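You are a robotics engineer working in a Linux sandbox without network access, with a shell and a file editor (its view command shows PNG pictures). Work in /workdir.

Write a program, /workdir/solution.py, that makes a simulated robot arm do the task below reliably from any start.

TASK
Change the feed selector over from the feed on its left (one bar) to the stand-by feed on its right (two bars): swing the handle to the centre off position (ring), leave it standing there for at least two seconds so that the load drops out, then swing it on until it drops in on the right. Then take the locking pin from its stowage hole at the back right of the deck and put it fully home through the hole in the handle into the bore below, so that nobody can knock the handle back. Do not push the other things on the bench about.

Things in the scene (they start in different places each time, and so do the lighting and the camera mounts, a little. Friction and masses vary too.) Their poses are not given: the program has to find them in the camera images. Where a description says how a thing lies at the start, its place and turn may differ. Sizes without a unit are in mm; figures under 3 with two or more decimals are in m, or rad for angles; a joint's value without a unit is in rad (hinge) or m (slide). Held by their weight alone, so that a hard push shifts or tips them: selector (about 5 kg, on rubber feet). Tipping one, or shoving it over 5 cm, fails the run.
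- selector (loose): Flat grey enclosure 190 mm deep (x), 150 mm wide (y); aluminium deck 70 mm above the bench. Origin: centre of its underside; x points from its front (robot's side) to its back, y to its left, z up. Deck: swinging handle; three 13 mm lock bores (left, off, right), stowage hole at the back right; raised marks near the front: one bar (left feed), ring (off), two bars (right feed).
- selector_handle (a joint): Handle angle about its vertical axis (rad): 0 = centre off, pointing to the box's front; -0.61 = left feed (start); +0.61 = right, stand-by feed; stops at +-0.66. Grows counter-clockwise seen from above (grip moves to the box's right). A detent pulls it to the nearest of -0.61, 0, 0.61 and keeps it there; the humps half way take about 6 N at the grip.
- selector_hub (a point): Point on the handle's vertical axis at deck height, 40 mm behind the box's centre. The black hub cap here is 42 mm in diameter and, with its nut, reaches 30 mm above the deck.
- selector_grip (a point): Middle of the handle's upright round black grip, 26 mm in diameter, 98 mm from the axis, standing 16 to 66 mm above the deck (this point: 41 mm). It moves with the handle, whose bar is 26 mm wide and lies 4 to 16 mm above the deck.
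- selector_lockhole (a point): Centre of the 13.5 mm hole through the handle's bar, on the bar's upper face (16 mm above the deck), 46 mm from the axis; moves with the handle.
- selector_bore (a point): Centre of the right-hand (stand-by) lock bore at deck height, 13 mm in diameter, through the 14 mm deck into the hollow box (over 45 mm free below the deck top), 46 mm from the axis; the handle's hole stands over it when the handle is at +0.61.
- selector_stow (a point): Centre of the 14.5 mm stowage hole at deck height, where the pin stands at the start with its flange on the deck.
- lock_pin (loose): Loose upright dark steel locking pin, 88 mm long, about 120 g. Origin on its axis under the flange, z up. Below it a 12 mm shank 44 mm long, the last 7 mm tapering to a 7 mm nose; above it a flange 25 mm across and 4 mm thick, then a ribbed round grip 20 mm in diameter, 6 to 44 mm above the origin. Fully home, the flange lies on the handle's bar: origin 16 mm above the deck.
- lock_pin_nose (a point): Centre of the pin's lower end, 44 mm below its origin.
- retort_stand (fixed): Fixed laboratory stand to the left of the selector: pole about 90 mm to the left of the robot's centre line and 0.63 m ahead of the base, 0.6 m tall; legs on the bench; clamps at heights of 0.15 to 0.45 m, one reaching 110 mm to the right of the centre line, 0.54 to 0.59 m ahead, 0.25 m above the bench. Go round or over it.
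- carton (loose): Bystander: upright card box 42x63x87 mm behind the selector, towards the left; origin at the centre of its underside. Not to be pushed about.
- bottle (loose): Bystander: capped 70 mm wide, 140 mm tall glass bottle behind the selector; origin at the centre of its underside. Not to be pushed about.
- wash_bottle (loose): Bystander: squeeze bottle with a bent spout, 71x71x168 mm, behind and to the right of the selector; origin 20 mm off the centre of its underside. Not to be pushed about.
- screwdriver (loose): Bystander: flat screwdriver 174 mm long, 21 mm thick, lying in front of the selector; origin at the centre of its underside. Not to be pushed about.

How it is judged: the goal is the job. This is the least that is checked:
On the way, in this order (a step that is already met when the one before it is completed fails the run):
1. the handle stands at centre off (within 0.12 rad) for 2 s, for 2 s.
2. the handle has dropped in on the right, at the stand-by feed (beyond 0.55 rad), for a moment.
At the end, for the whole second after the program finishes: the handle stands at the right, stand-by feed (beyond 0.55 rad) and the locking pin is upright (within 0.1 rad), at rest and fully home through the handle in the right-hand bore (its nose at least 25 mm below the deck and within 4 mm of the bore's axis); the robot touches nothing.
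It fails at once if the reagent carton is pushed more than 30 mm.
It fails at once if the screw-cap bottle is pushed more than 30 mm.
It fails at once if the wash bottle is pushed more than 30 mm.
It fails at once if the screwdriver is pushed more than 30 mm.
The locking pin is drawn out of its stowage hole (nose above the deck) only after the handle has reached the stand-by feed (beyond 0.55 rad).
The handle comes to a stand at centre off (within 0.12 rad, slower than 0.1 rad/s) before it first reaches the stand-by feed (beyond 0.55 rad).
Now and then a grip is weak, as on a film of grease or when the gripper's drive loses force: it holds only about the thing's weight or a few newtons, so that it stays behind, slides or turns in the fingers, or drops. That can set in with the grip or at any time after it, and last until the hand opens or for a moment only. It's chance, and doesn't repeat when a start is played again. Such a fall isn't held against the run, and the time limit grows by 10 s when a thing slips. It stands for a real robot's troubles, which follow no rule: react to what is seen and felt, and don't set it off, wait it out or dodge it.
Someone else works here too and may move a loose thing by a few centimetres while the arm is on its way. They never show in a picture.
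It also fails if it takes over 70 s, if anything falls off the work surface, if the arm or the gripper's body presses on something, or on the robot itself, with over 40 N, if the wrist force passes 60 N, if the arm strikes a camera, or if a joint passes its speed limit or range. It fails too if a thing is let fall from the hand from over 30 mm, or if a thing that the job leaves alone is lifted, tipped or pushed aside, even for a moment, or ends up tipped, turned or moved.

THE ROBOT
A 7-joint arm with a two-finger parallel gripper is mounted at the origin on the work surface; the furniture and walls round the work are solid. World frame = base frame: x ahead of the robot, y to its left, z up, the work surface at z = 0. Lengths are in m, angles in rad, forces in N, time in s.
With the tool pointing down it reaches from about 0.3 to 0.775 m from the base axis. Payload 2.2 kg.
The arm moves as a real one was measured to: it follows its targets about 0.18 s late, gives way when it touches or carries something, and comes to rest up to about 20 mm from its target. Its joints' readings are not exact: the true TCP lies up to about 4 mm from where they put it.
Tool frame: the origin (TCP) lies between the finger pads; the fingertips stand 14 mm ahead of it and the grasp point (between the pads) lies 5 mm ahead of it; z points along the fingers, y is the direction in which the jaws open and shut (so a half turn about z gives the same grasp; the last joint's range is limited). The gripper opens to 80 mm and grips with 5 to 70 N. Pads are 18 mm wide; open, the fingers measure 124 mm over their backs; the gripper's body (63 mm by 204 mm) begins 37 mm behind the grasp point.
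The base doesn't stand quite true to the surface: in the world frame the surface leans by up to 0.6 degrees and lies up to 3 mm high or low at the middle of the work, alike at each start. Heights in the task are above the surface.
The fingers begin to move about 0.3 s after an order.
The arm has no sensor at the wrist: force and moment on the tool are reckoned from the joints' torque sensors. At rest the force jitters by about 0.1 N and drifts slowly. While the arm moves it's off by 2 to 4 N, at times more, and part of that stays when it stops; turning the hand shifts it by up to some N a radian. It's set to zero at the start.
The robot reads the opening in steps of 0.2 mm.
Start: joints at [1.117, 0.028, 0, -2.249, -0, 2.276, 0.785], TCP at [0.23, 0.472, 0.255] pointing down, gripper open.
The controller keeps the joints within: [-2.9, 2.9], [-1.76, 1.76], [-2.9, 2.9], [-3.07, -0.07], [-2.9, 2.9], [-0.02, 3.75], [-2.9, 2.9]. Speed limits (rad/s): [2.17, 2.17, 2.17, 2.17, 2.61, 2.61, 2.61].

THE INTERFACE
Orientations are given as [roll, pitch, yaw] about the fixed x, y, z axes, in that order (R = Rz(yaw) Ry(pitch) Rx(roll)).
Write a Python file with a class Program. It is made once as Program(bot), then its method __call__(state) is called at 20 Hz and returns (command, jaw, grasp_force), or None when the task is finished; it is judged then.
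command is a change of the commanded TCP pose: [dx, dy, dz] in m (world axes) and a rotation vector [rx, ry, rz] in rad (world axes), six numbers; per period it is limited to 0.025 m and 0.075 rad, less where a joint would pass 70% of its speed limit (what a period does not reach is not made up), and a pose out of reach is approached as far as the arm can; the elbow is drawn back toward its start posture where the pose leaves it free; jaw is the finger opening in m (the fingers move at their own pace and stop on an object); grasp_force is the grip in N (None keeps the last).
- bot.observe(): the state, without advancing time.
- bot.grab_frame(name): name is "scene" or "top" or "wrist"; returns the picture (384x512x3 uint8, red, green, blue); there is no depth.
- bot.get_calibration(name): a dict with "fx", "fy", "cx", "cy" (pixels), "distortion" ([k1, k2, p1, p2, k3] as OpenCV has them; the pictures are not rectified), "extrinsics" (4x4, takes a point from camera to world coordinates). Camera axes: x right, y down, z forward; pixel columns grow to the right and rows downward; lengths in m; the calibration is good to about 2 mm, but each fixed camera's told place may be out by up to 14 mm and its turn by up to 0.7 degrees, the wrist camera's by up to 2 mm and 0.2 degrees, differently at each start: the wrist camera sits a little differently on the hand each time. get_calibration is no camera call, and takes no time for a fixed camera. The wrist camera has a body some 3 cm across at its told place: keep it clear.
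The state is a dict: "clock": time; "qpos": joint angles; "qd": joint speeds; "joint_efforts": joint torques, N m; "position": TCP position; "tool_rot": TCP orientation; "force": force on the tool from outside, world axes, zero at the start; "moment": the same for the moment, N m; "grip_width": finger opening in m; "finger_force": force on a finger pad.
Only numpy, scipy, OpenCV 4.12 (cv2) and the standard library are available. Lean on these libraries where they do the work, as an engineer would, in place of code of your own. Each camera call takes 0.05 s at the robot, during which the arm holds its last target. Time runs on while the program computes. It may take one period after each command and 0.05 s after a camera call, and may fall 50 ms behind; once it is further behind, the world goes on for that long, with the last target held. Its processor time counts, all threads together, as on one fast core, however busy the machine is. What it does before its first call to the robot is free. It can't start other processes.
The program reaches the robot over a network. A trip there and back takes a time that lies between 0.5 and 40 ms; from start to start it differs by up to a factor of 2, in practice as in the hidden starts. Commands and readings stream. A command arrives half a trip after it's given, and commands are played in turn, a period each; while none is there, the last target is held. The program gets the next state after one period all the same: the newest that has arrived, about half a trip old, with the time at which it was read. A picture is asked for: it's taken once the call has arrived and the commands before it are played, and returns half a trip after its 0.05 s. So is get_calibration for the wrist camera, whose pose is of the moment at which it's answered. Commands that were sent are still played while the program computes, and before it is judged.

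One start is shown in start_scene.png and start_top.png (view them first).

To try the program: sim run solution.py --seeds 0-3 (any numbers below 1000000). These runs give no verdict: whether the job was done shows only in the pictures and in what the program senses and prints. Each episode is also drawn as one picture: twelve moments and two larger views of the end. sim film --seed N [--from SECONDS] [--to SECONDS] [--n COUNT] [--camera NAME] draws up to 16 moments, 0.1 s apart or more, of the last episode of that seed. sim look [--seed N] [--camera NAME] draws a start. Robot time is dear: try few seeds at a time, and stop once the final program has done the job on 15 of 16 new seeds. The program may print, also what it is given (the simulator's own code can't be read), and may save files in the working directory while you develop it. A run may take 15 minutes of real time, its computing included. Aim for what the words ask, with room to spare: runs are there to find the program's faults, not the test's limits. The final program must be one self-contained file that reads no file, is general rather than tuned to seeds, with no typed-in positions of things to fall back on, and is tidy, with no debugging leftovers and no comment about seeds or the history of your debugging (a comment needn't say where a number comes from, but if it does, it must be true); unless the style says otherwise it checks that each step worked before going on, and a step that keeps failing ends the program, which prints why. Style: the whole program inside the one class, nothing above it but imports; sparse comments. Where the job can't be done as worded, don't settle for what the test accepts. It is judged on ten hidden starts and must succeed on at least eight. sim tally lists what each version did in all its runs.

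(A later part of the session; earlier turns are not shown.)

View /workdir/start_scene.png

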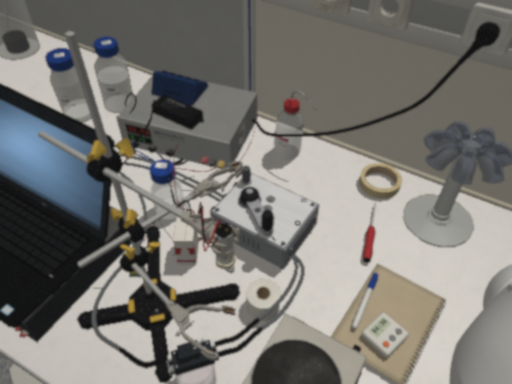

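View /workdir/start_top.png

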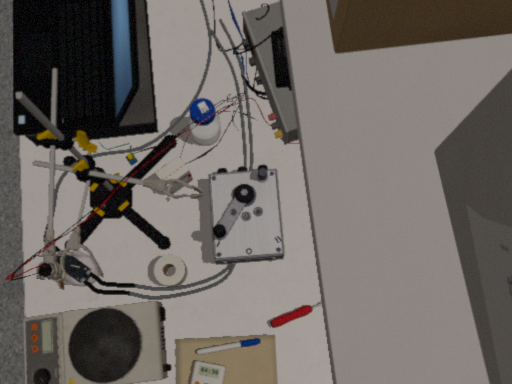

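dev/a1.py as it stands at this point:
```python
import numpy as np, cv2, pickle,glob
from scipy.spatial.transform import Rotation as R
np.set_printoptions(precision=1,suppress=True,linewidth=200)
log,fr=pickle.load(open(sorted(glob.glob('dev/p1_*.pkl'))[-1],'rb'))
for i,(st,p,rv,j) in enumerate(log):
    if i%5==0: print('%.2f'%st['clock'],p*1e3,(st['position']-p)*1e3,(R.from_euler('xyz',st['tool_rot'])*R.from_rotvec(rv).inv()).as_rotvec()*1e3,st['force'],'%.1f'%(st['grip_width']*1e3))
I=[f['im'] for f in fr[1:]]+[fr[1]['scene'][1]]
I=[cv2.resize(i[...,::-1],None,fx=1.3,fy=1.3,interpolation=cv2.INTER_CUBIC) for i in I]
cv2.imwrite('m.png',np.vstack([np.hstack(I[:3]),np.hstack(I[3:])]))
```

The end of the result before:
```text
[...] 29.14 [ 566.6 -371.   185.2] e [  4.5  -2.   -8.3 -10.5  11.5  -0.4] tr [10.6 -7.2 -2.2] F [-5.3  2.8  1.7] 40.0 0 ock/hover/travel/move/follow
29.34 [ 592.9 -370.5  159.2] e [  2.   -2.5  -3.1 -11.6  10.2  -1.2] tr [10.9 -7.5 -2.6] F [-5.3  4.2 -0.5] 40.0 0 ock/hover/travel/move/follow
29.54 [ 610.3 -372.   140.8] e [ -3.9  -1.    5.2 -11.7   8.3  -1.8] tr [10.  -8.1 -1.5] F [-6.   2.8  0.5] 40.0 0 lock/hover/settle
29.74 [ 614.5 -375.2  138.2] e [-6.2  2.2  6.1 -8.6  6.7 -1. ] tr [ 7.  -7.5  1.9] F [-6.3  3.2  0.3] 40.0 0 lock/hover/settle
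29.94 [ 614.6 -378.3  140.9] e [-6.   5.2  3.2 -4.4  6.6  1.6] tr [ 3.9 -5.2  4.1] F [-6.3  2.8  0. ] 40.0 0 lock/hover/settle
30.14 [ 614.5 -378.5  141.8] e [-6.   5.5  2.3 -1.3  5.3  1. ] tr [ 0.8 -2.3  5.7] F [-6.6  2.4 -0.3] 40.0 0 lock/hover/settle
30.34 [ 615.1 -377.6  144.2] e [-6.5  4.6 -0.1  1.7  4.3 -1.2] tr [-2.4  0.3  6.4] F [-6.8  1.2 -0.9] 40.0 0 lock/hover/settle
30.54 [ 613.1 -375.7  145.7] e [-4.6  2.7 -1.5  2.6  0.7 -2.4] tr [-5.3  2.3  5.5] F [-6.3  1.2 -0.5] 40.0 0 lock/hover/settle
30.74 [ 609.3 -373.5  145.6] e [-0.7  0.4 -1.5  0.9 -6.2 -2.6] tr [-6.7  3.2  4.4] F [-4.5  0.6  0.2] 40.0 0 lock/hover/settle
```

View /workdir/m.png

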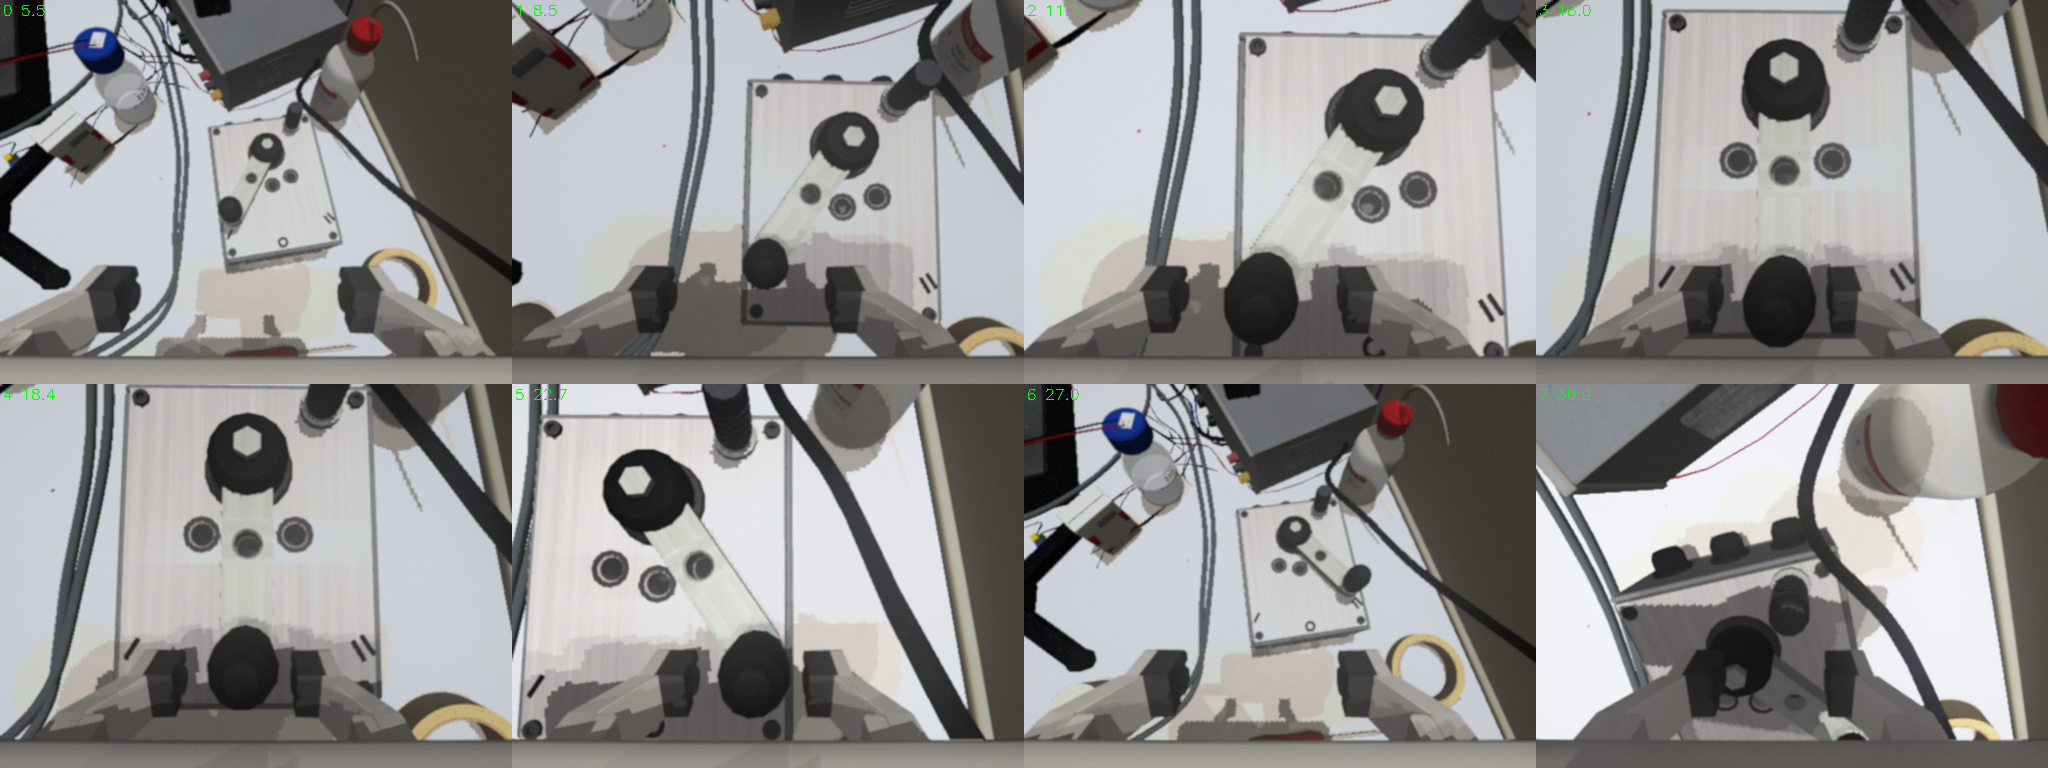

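```bash
cd /workdir; cat > dev/fr.py <<'E'
import sys,pickle,glob,numpy as np,cv2,os
from scipy.spatial.transform import Rotation as R
from scipy.signal import lfilter
np.set_printoptions(precision=2,suppress=True,linewidth=200)
def jac(q):
    a=[0,0,0,.0825,-.0825,0,.088];d=[.333,0,.316,0,.384,0,0];al=np.array([0,-1,1,1,-1,1,1])*np.pi/2
    T=np.eye(4);Z=[];O=[]
    for i in range(7):
        A=np.eye(4);A[:3,:3]=R.from_euler('XZ',[al[i],q[i]]).as_matrix();A[:3,3]=[a[i],-d[i]*np.sin(al[i]),d[i]*np.cos(al[i])];T=T@A;Z.append(T[:3,2]);O.append(T[:3,3])
    p=T[:3,3]+.2056*T[:3,2];Z=np.array(Z)
    return np.vstack([np.cross(Z,p-np.array(O)).T,Z.T])
f=max(glob.glob('dev/runs/*.pkl'),key=os.path.getmtime) if len(sys.argv)<2 else 'dev/runs/%s.pkl'%sys.argv[1]
L=pickle.load(open(f,'rb'))['log']
q=np.array([l['st']['qpos'] for l in L]);qd=np.array([l['st']['qd'] for l in L]);t=np.array([l['st']['clock'] for l in L])
tr=np.array([l['trim'] for l in L]);tr=lfilter([0,0,0,.4],[1,-.6],tr,axis=0);e=np.array([l['err'] for l in L])+tr
dq=np.array([np.linalg.pinv(jac(a))@b for a,b in zip(q,e)])
im=np.full((1400,2000,3),255,'u1')
for j in range(7):
    y0=100+200*j
    for k in (-20,-10,0,10,20): cv2.line(im,(0,y0-4*k),(2000,y0-4*k),(200,200,200) if k else (0,0,0))
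    cv2.polylines(im,[np.c_[t/t[-1]*2000,y0-4000*dq[:,j]].astype('i4')],0,(255,0,0),2)
    cv2.polylines(im,[np.c_[t/t[-1]*2000,y0-90*np.tanh(qd[:,j]/.1)].astype('i4')],0,(0,0,255),1)
    for s in (1,-1):
        m=(s*qd[:,j]>.006)&(s*qd[:,j]<.08)&(t>5);print(j+1,s,m.sum(),np.percentile(dq[m,j]*1e3,[20,50,80]))
cv2.imwrite('m.png',im)
E
python3 dev/fr.py
```

View /workdir/m.png

```text
1 1 55 [ 8.52 11.84 23.84]
1 -1 118 [ 7.7  13.42 14.97]
2 1 77 [20.78 29.45 33.93]
2 -1 81 [-20.4  -17.24 -14.08]
3 1 101 [-19.87 -15.23 -13.2 ]
3 -1 66 [-14.63 -11.39  -8.98]
4 1 67 [30.82 37.95 48.46]
4 -1 141 [-11.17  -6.68   1.57]
5 1 7 [10.98 20.21 25.47]
5 -1 187 [-20.85  -9.7   -7.19]
6 1 81 [-5.03 -2.66  2.13]
6 -1 46 [-51.   -37.52 -24.1 ]
7 1 154 [15.93 18.63 21.43]
7 -1 31 [-30.68 -13.99 -13.23]
```

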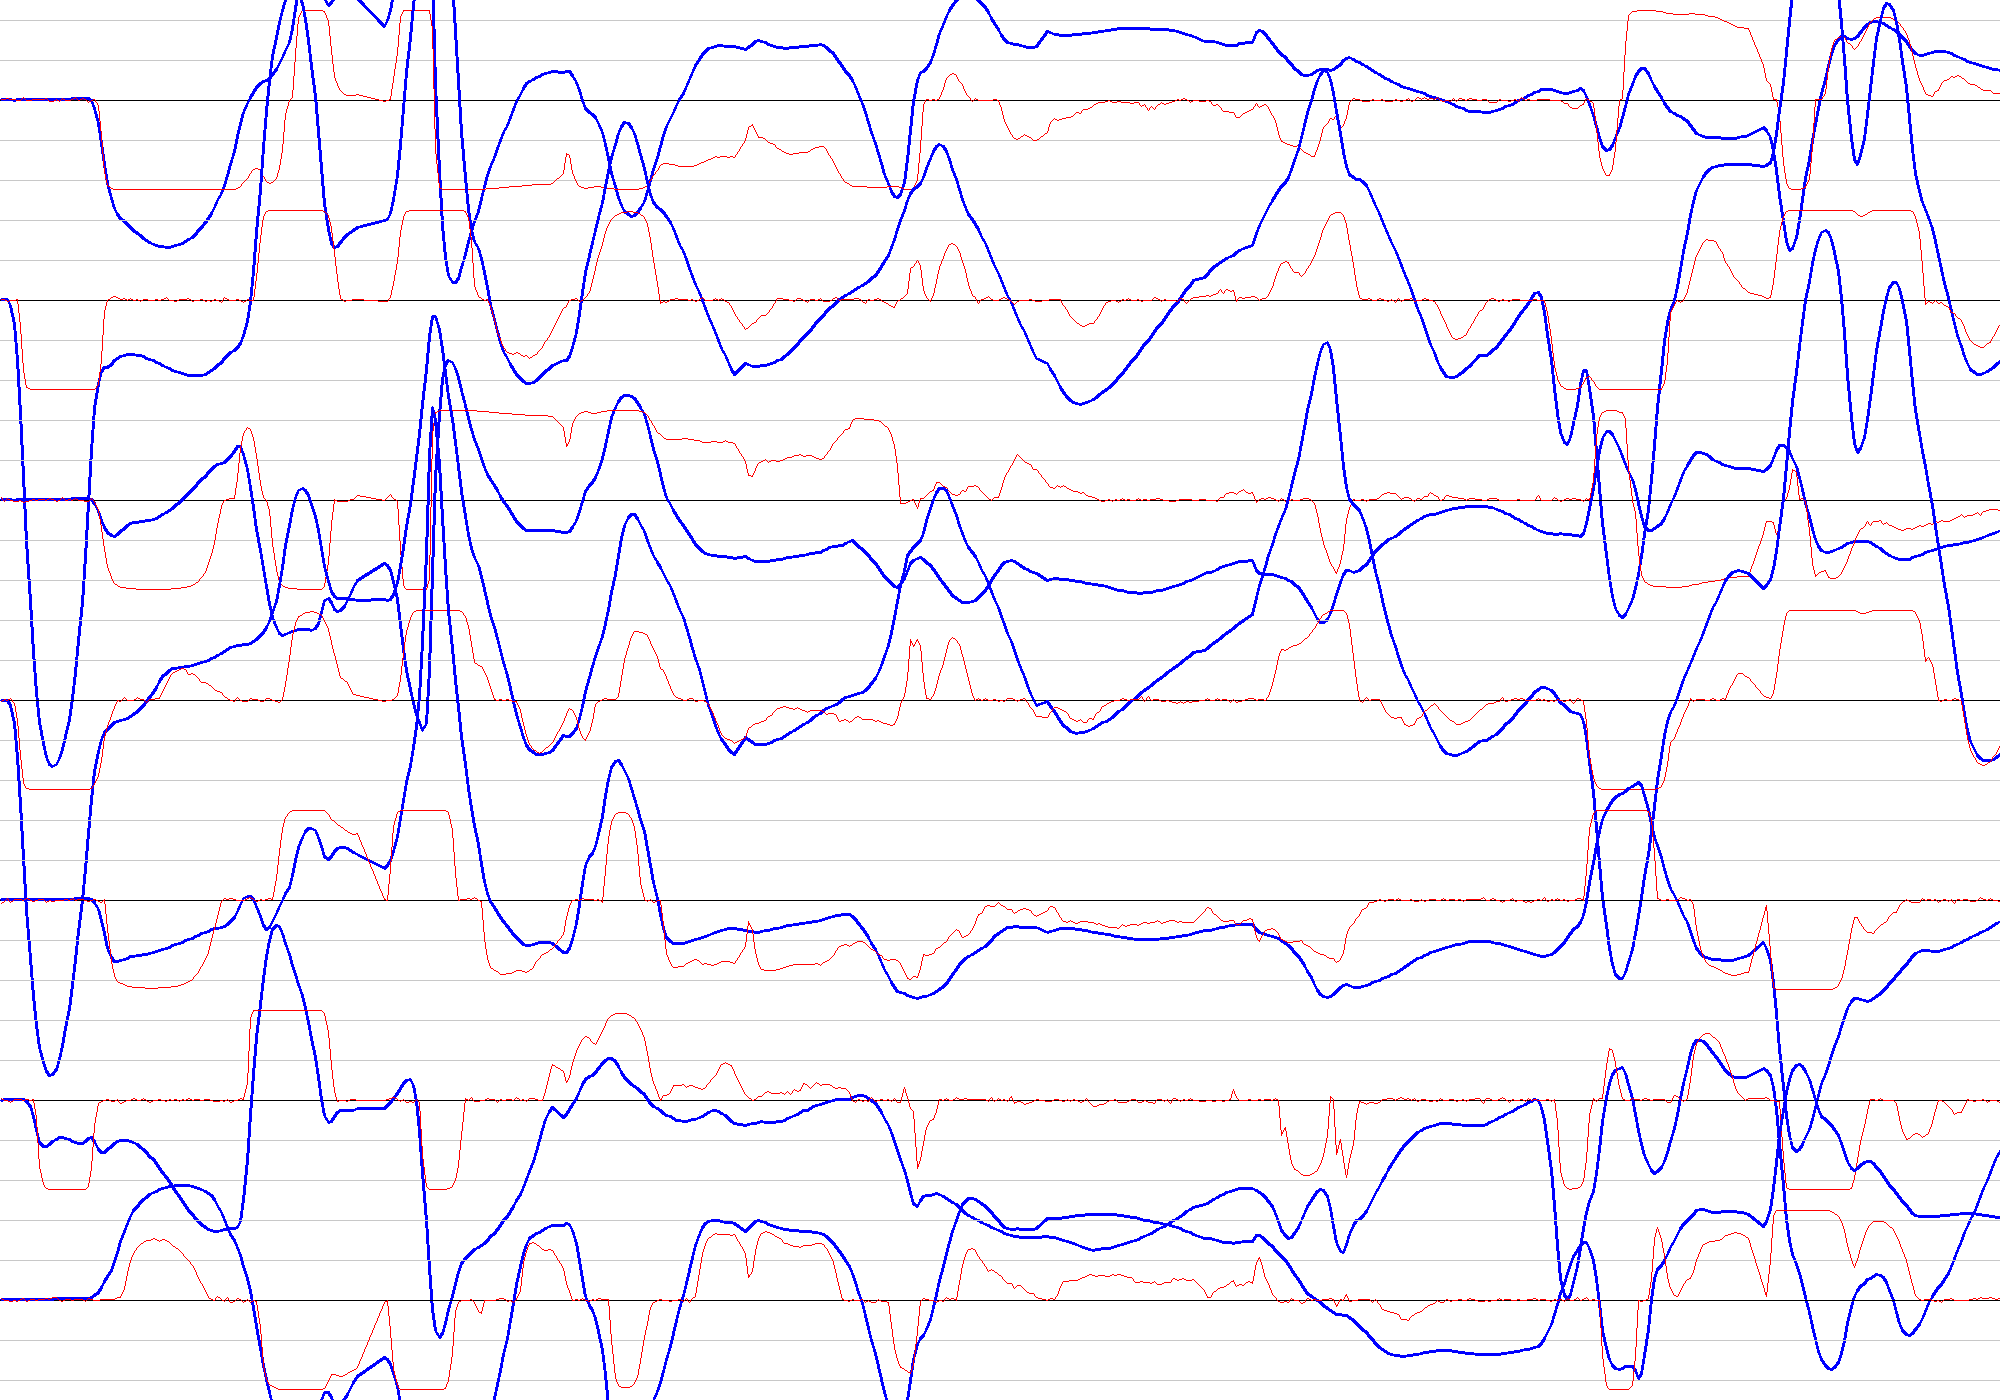

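```bash
cd /workdir; cat > dev/fr2.py <<'E'
exec(open('dev/fr.py').read().split("f=max")[0])
np.set_printoptions(precision=3)
log,fr=pickle.load(open(sorted(glob.glob('dev/p1_*.pkl'))[0],'rb'))
def prep(sts,E):
    q=np.array([s['qpos'] for s in sts]);qd=np.array([s['qd'] for s in sts]);t=np.array([s['clock'] for s in sts])
    J=np.array([jac(a) for a in q]);return t,q,qd,J,np.array([np.linalg.pinv(j)@e for j,e in zip(J,E)]),np.array(E)
sts=[l[0] for l in log]
D=[]
for d in (0,1):
  E=[np.r_[log[max(i-d,0)][1]-s['position'],(R.from_rotvec(log[max(i-d,0)][2])*R.from_euler('xyz',s['tool_rot']).inv()).as_rotvec()] for i,s in enumerate(sts)]
  t,q,qd,J,dq,E=prep(sts,E)
  for j in range(7):
    m=(abs(qd[:,j])>.01)&((t<8.2)|(t>10.2))
    qdd=np.gradient(qd,axis=0)/.05
    A=np.c_[qd[:,j],np.sign(qd[:,j]),qdd[:,j],t>9][m];x=np.linalg.lstsq(A,dq[m,j],rcond=None)[0];print(d,j+1,m.sum(),x,np.std(A@x-dq[m,j]).round(4))
for i in range(0,len(t),5):
    if t[i]<8.2 or 12<t[i]<26: print('%.2f'%t[i],np.round(dq[i]*1e3).astype(int),np.round(qd[i]*1e3).astype(int))
E
python3 dev/fr2.py
```

```text
0 1 288 [0.175 0.006 0.022 0.014] 0.0154
0 2 195 [0.247 0.012 0.034 0.021] 0.0306
0 3 282 [ 0.236  0.001  0.009 -0.008] 0.0149
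0 4 161 [ 0.23   0.029  0.033 -0.078] 0.0135
0 5 167 [ 0.122  0.019 -0.008  0.003] 0.0218
0 6 181 [0.142 0.034 0.008 0.142] 0.0196
0 7 175 [ 0.27   0.016 -0.001  0.017] 0.0198
1 1 288 [0.135 0.006 0.016 0.012] 0.013
1 2 195 [0.215 0.007 0.025 0.024] 0.0289
1 3 282 [ 0.178  0.002  0.007 -0.007] 0.0129
1 4 161 [ 0.187  0.027  0.023 -0.077] 0.0132
1 5 167 [ 0.094  0.017 -0.008  0.004] 0.0206
1 6 181 [0.095 0.033 0.001 0.143] 0.0189
1 7 175 [ 0.218  0.019 -0.01   0.017] 0.0173
0.00 [0 0 0 0 0 0 0] [ 0 -3 -2  1  0  0  1]
0.51 [  0 -35   0 -35   0   0   0] [  4   0   1 -11   1   1   1]
0.76 [   0 -132    0 -119    0   -2    0] [   1 -291    2 -307   -1   -2    0]
1.01 [   0 -184    0 -154    0  -24    0] [   1 -682    0 -554    1 -132    0]
1.26 [   0 -195    0 -144    0  -40    0] [   1 -840    0 -562    0 -293   -1]
1.51 [   0 -173    0 -107    0  -52    0] [  -1 -806   -1 -441    0 -366   -2]
1.76 [   0 -103    0  -55    0  -38    0] [   1 -556   -1 -264    0 -247   -1]
2.01 [-18 -28 -11 -13  -9 -19   2] [  -4 -102  -10  -71    3   -1    1]
2.26 [-59 -29 -31 -10 -32 -22   6] [-259    0 -140    2 -107   -1   -2]
2.51 [-81 -37 -42 -12 -42 -27  11] [-448    1 -229    1 -185    0    0]
2.76 [-98 -49 -49 -13 -47 -34  15] [-584   -2 -269    0 -218   -1    2]
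3.01 [-108  -60  -50  -13  -50  -43   16] [-677  -33 -276    1 -226  -23    0]
3.26 [-109  -62  -49  -11  -50  -47   12] [-724  -63 -252    1 -210  -45    1]
3.51 [-102  -58  -45   -6  -47  -47    3] [-719  -68 -200   -1 -171  -47    1]
3.76 [-86 -49 -39  -2 -42 -44  -7] [-670  -55 -129    1 -105  -37  -57]
4.01 [-62 -37 -27   2 -33 -38 -11] [-553  -27  -44   -4  -28  -19  -89]
4.26 [-28 -25 -10   4 -18 -31 -14] [-339   -2    1    1    0    0  -90]
4.51 [  7  11  -9  13  -2  15 -15] [-118    1   93    0   14    0  -49]
4.76 [ 24 100 -36  43  -3  91 -22] [ -88  202   25   -2  115  535 -131]
5.01 [ 37 153 -46  78   8 114 -32] [ -30  534    0  150  205  746 -187]
5.26 [ 46 154 -54  88  32 109 -50] [   0  645  -23  259  325  732 -276]
5.51 [ 55 123 -49  83  57  76 -61] [ 121  565  -99  278  421  558 -336]
5.76 [ 37  67 -33  57  49  27 -54] [  71  360  -28  211  345  269 -264]
6.01 [ 15  18 -14  27  22  -3 -31] [  1  61  -1  48  71   7 -59]
6.26 [  9  17 -12  24  13  -3 -25] [-59   0  77   3  54   0 -31]
6.51 [  8  19 -12  24  12  -4 -25] [-90   0  91   0  50  -1 -36]
6.76 [  8  21 -12  24  13  -4 -25] [-84   5  84   1  44  -1 -32]
7.28 [  7  10 -10   6  15  26 -22] [-53   0  58   0  48  40 -18]
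7.53 [  6 -24  -6 -50  17  88 -15] [ -43    1   73 -134  130  423  -17]
7.78 [ 16 -59 -10 -84  31 120 -20] [  -1  -49   57 -302  232  728  -53]
8.03 [ 81 -60 -61 -87  58 143 -39] [ 328 -132 -167 -374  300  910  -75]
12.14 [  1   4  -4 -71  30 132 -22] [-92  29  86  29   7 -20 -18]
12.39 [  2   3  -3 -73  30 134 -20] [-82  -1  80   0   7   0  -7]
12.76 [  2   5  -3 -73  31 135 -21] [-29   1  30  -1   2  -2   0]
13.01 [  2  34  -4 -80  39 175 -27] [-62  68  59  -3  37  -2 -30]
13.26 [  1  57  -2 -85  48 215 -34] [-64 253  60   1  75 237 -58]
13.51 [ -2  53   3 -77  55 206 -39] [-63 279  67  -2  69 257 -55]
13.76 [ -4  26   6 -69  53 175 -38] [-59 125  61   0  19 110 -15]
14.01 [ -4  17   7 -69  50 167 -36] [-50   1  51   4   0   5   1]
14.26 [ -4  17   6 -69  48 167 -35] [-47   2  48  -1   1   0   2]
14.62 [ -3  21   7 -63  46 166 -32] [-17   1  22   6   1  -2   0]
14.87 [ -3  21   6 -65  44 166 -31] [-36   0  38   2  -2  -2   0]
15.12 [ -2  26   6 -59  43 164 -28] [-37  -1  36  -1   1   0   0]
15.37 [ -3  25   6 -62  41 165 -27] [-27   1  35   4   0   2  -1]
15.62 [ -3  25   5 -62  40 165 -26] [-31   0  28   0  -2   0  -1]
15.87 [ -2  28   5 -59  38 163 -23] [-23  13  28  17  -1  -1   2]
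16.12 [ -2  26   5 -61  37 163 -22] [-25   2  25   1  -1  -1   1]
16.37 [ -2  29   5 -57  36 162 -20] [-18  18  24  26   1   0   0]
16.62 [ -2  26   5 -60  35 162 -19] [-19   6  19   6  -1   0   1]
16.87 [ -3  21   4 -67  34 163 -20] [-22   0  14   2  -1   0  -1]
17.12 [ -2  21   5 -67  33 163 -20] [-17  -1  14   0   1  -1  -3]
17.37 [ -3  16   4 -73  33 165 -21] [-15  -2  13  -1   0   2   2]
17.62 [ -2  16   5 -73  32 165 -21] [-19  -1  13  -2  -2   1   1]
17.87 [ -3  12   4 -79  32 166 -22] [-11   1  13  -1  -2   3   2]
18.12 [ -2  12   4 -79  31 166 -22] [-15   1  10  -1   1   0   1]
18.37 [ -2  12   4 -79  31 166 -22] [-12  -1  11  -1  -2  -1   1]
18.62 [ -2   7   4 -86  31 168 -23] [-14  -1   6   0   1   0  -1]
18.87 [ -2   7   4 -86  30 168 -23] [-8 -2  7  0  0  0  1]
19.12 [ -1   4   5 -89  29 169 -19] [ 0  0 15 -1  1  1  2]
19.37 [ -1   4   4 -89  29 169 -19] [-6  0  6  0  1 -3  1]
19.62 [  0   2   5 -93  27 170 -15] [ 2  1 14 -1 -1  2 -1]
19.87 [ -1   2   4 -93  27 170 -15] [ 0 -1  2  0 -2  0  2]
20.12 [  1  -1   5 -96  26 171 -11] [-4  1  8 -1  1 -1  2]
20.37 [  0  -1   4 -96  26 171 -10] [ 2 -1  4  2  0  0  0]
20.62 [  2  -3   5 -99  25 173  -7] [-3  0  2  0  1  0  1]
20.87 [  1  -3   4 -98  25 173  -7] [ 1  1  7 -5  1  1 -3]
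21.12 [  0  -3   4 -98  25 173  -6] [ 2  1 -2  0 -2  1  0]
21.37 [ -1   0   3 -94  25 171 -10] [-13   0  -1  -1   2   1   0]
21.62 [  0   0   4 -94  25 171 -10] [ 0 -1  1  0 -1 -1  2]
21.87 [ -1   2   3 -91  26 170 -14] [-15   0   0   0   0   2   0]
22.12 [ -1   2   4 -91  26 170 -14] [ 1 -1 -1 -1  1  0 -1]
22.37 [ -2   5   3 -87  27 169 -18] [-12  -1  -1   2   1   2  -1]
22.62 [ -1   5   4 -87  27 169 -18] [-3  0 -1 -1  1  0 -1]
22.87 [ -3   7   3 -84  27 168 -21] [-5 -2  0  0 -1  1 -1]
23.12 [ -2   7   4 -84  27 168 -21] [-5  0  0  2 -2  0  0]
23.37 [ -1   4   4 -82  27 163 -21] [ 2  0  1 -1  0 -1  2]
23.62 [ -2   4   4 -82  27 163 -21] [-2 -1  2  0 -1  1 -1]
23.87 [ -2   4   4 -82  27 163 -21] [-1 -1  1  1 -2  1  0]
24.12 [ -2   1   4 -81  26 159 -20] [ 1  1  1  1 -3  0  1]
24.37 [ -2   1   4 -81  26 159 -20] [ 0  0  3  1 -1  1  0]
24.62 [ -1  -2   4 -79  25 154 -19] [-2 -2  1 -1  2  0  0]
24.87 [ -1  -2   4 -79  25 154 -19] [ 0 -1  1 -1  1  2  1]
25.12 [ -1  -4   3 -77  25 149 -19] [ -1 -11   0   0   0  -1  -1]
25.37 [ -1  -2   3 -78  25 149 -19] [-2 -6  1  0  2 -1  0]
25.62 [ -1   2   3 -79  25 154 -19] [-2 -2 -1  1 -1 -1 -1]
25.87 [ -1   2   4 -79  25 154 -19] [-1 -1  1  1  2 -1 -2]
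```

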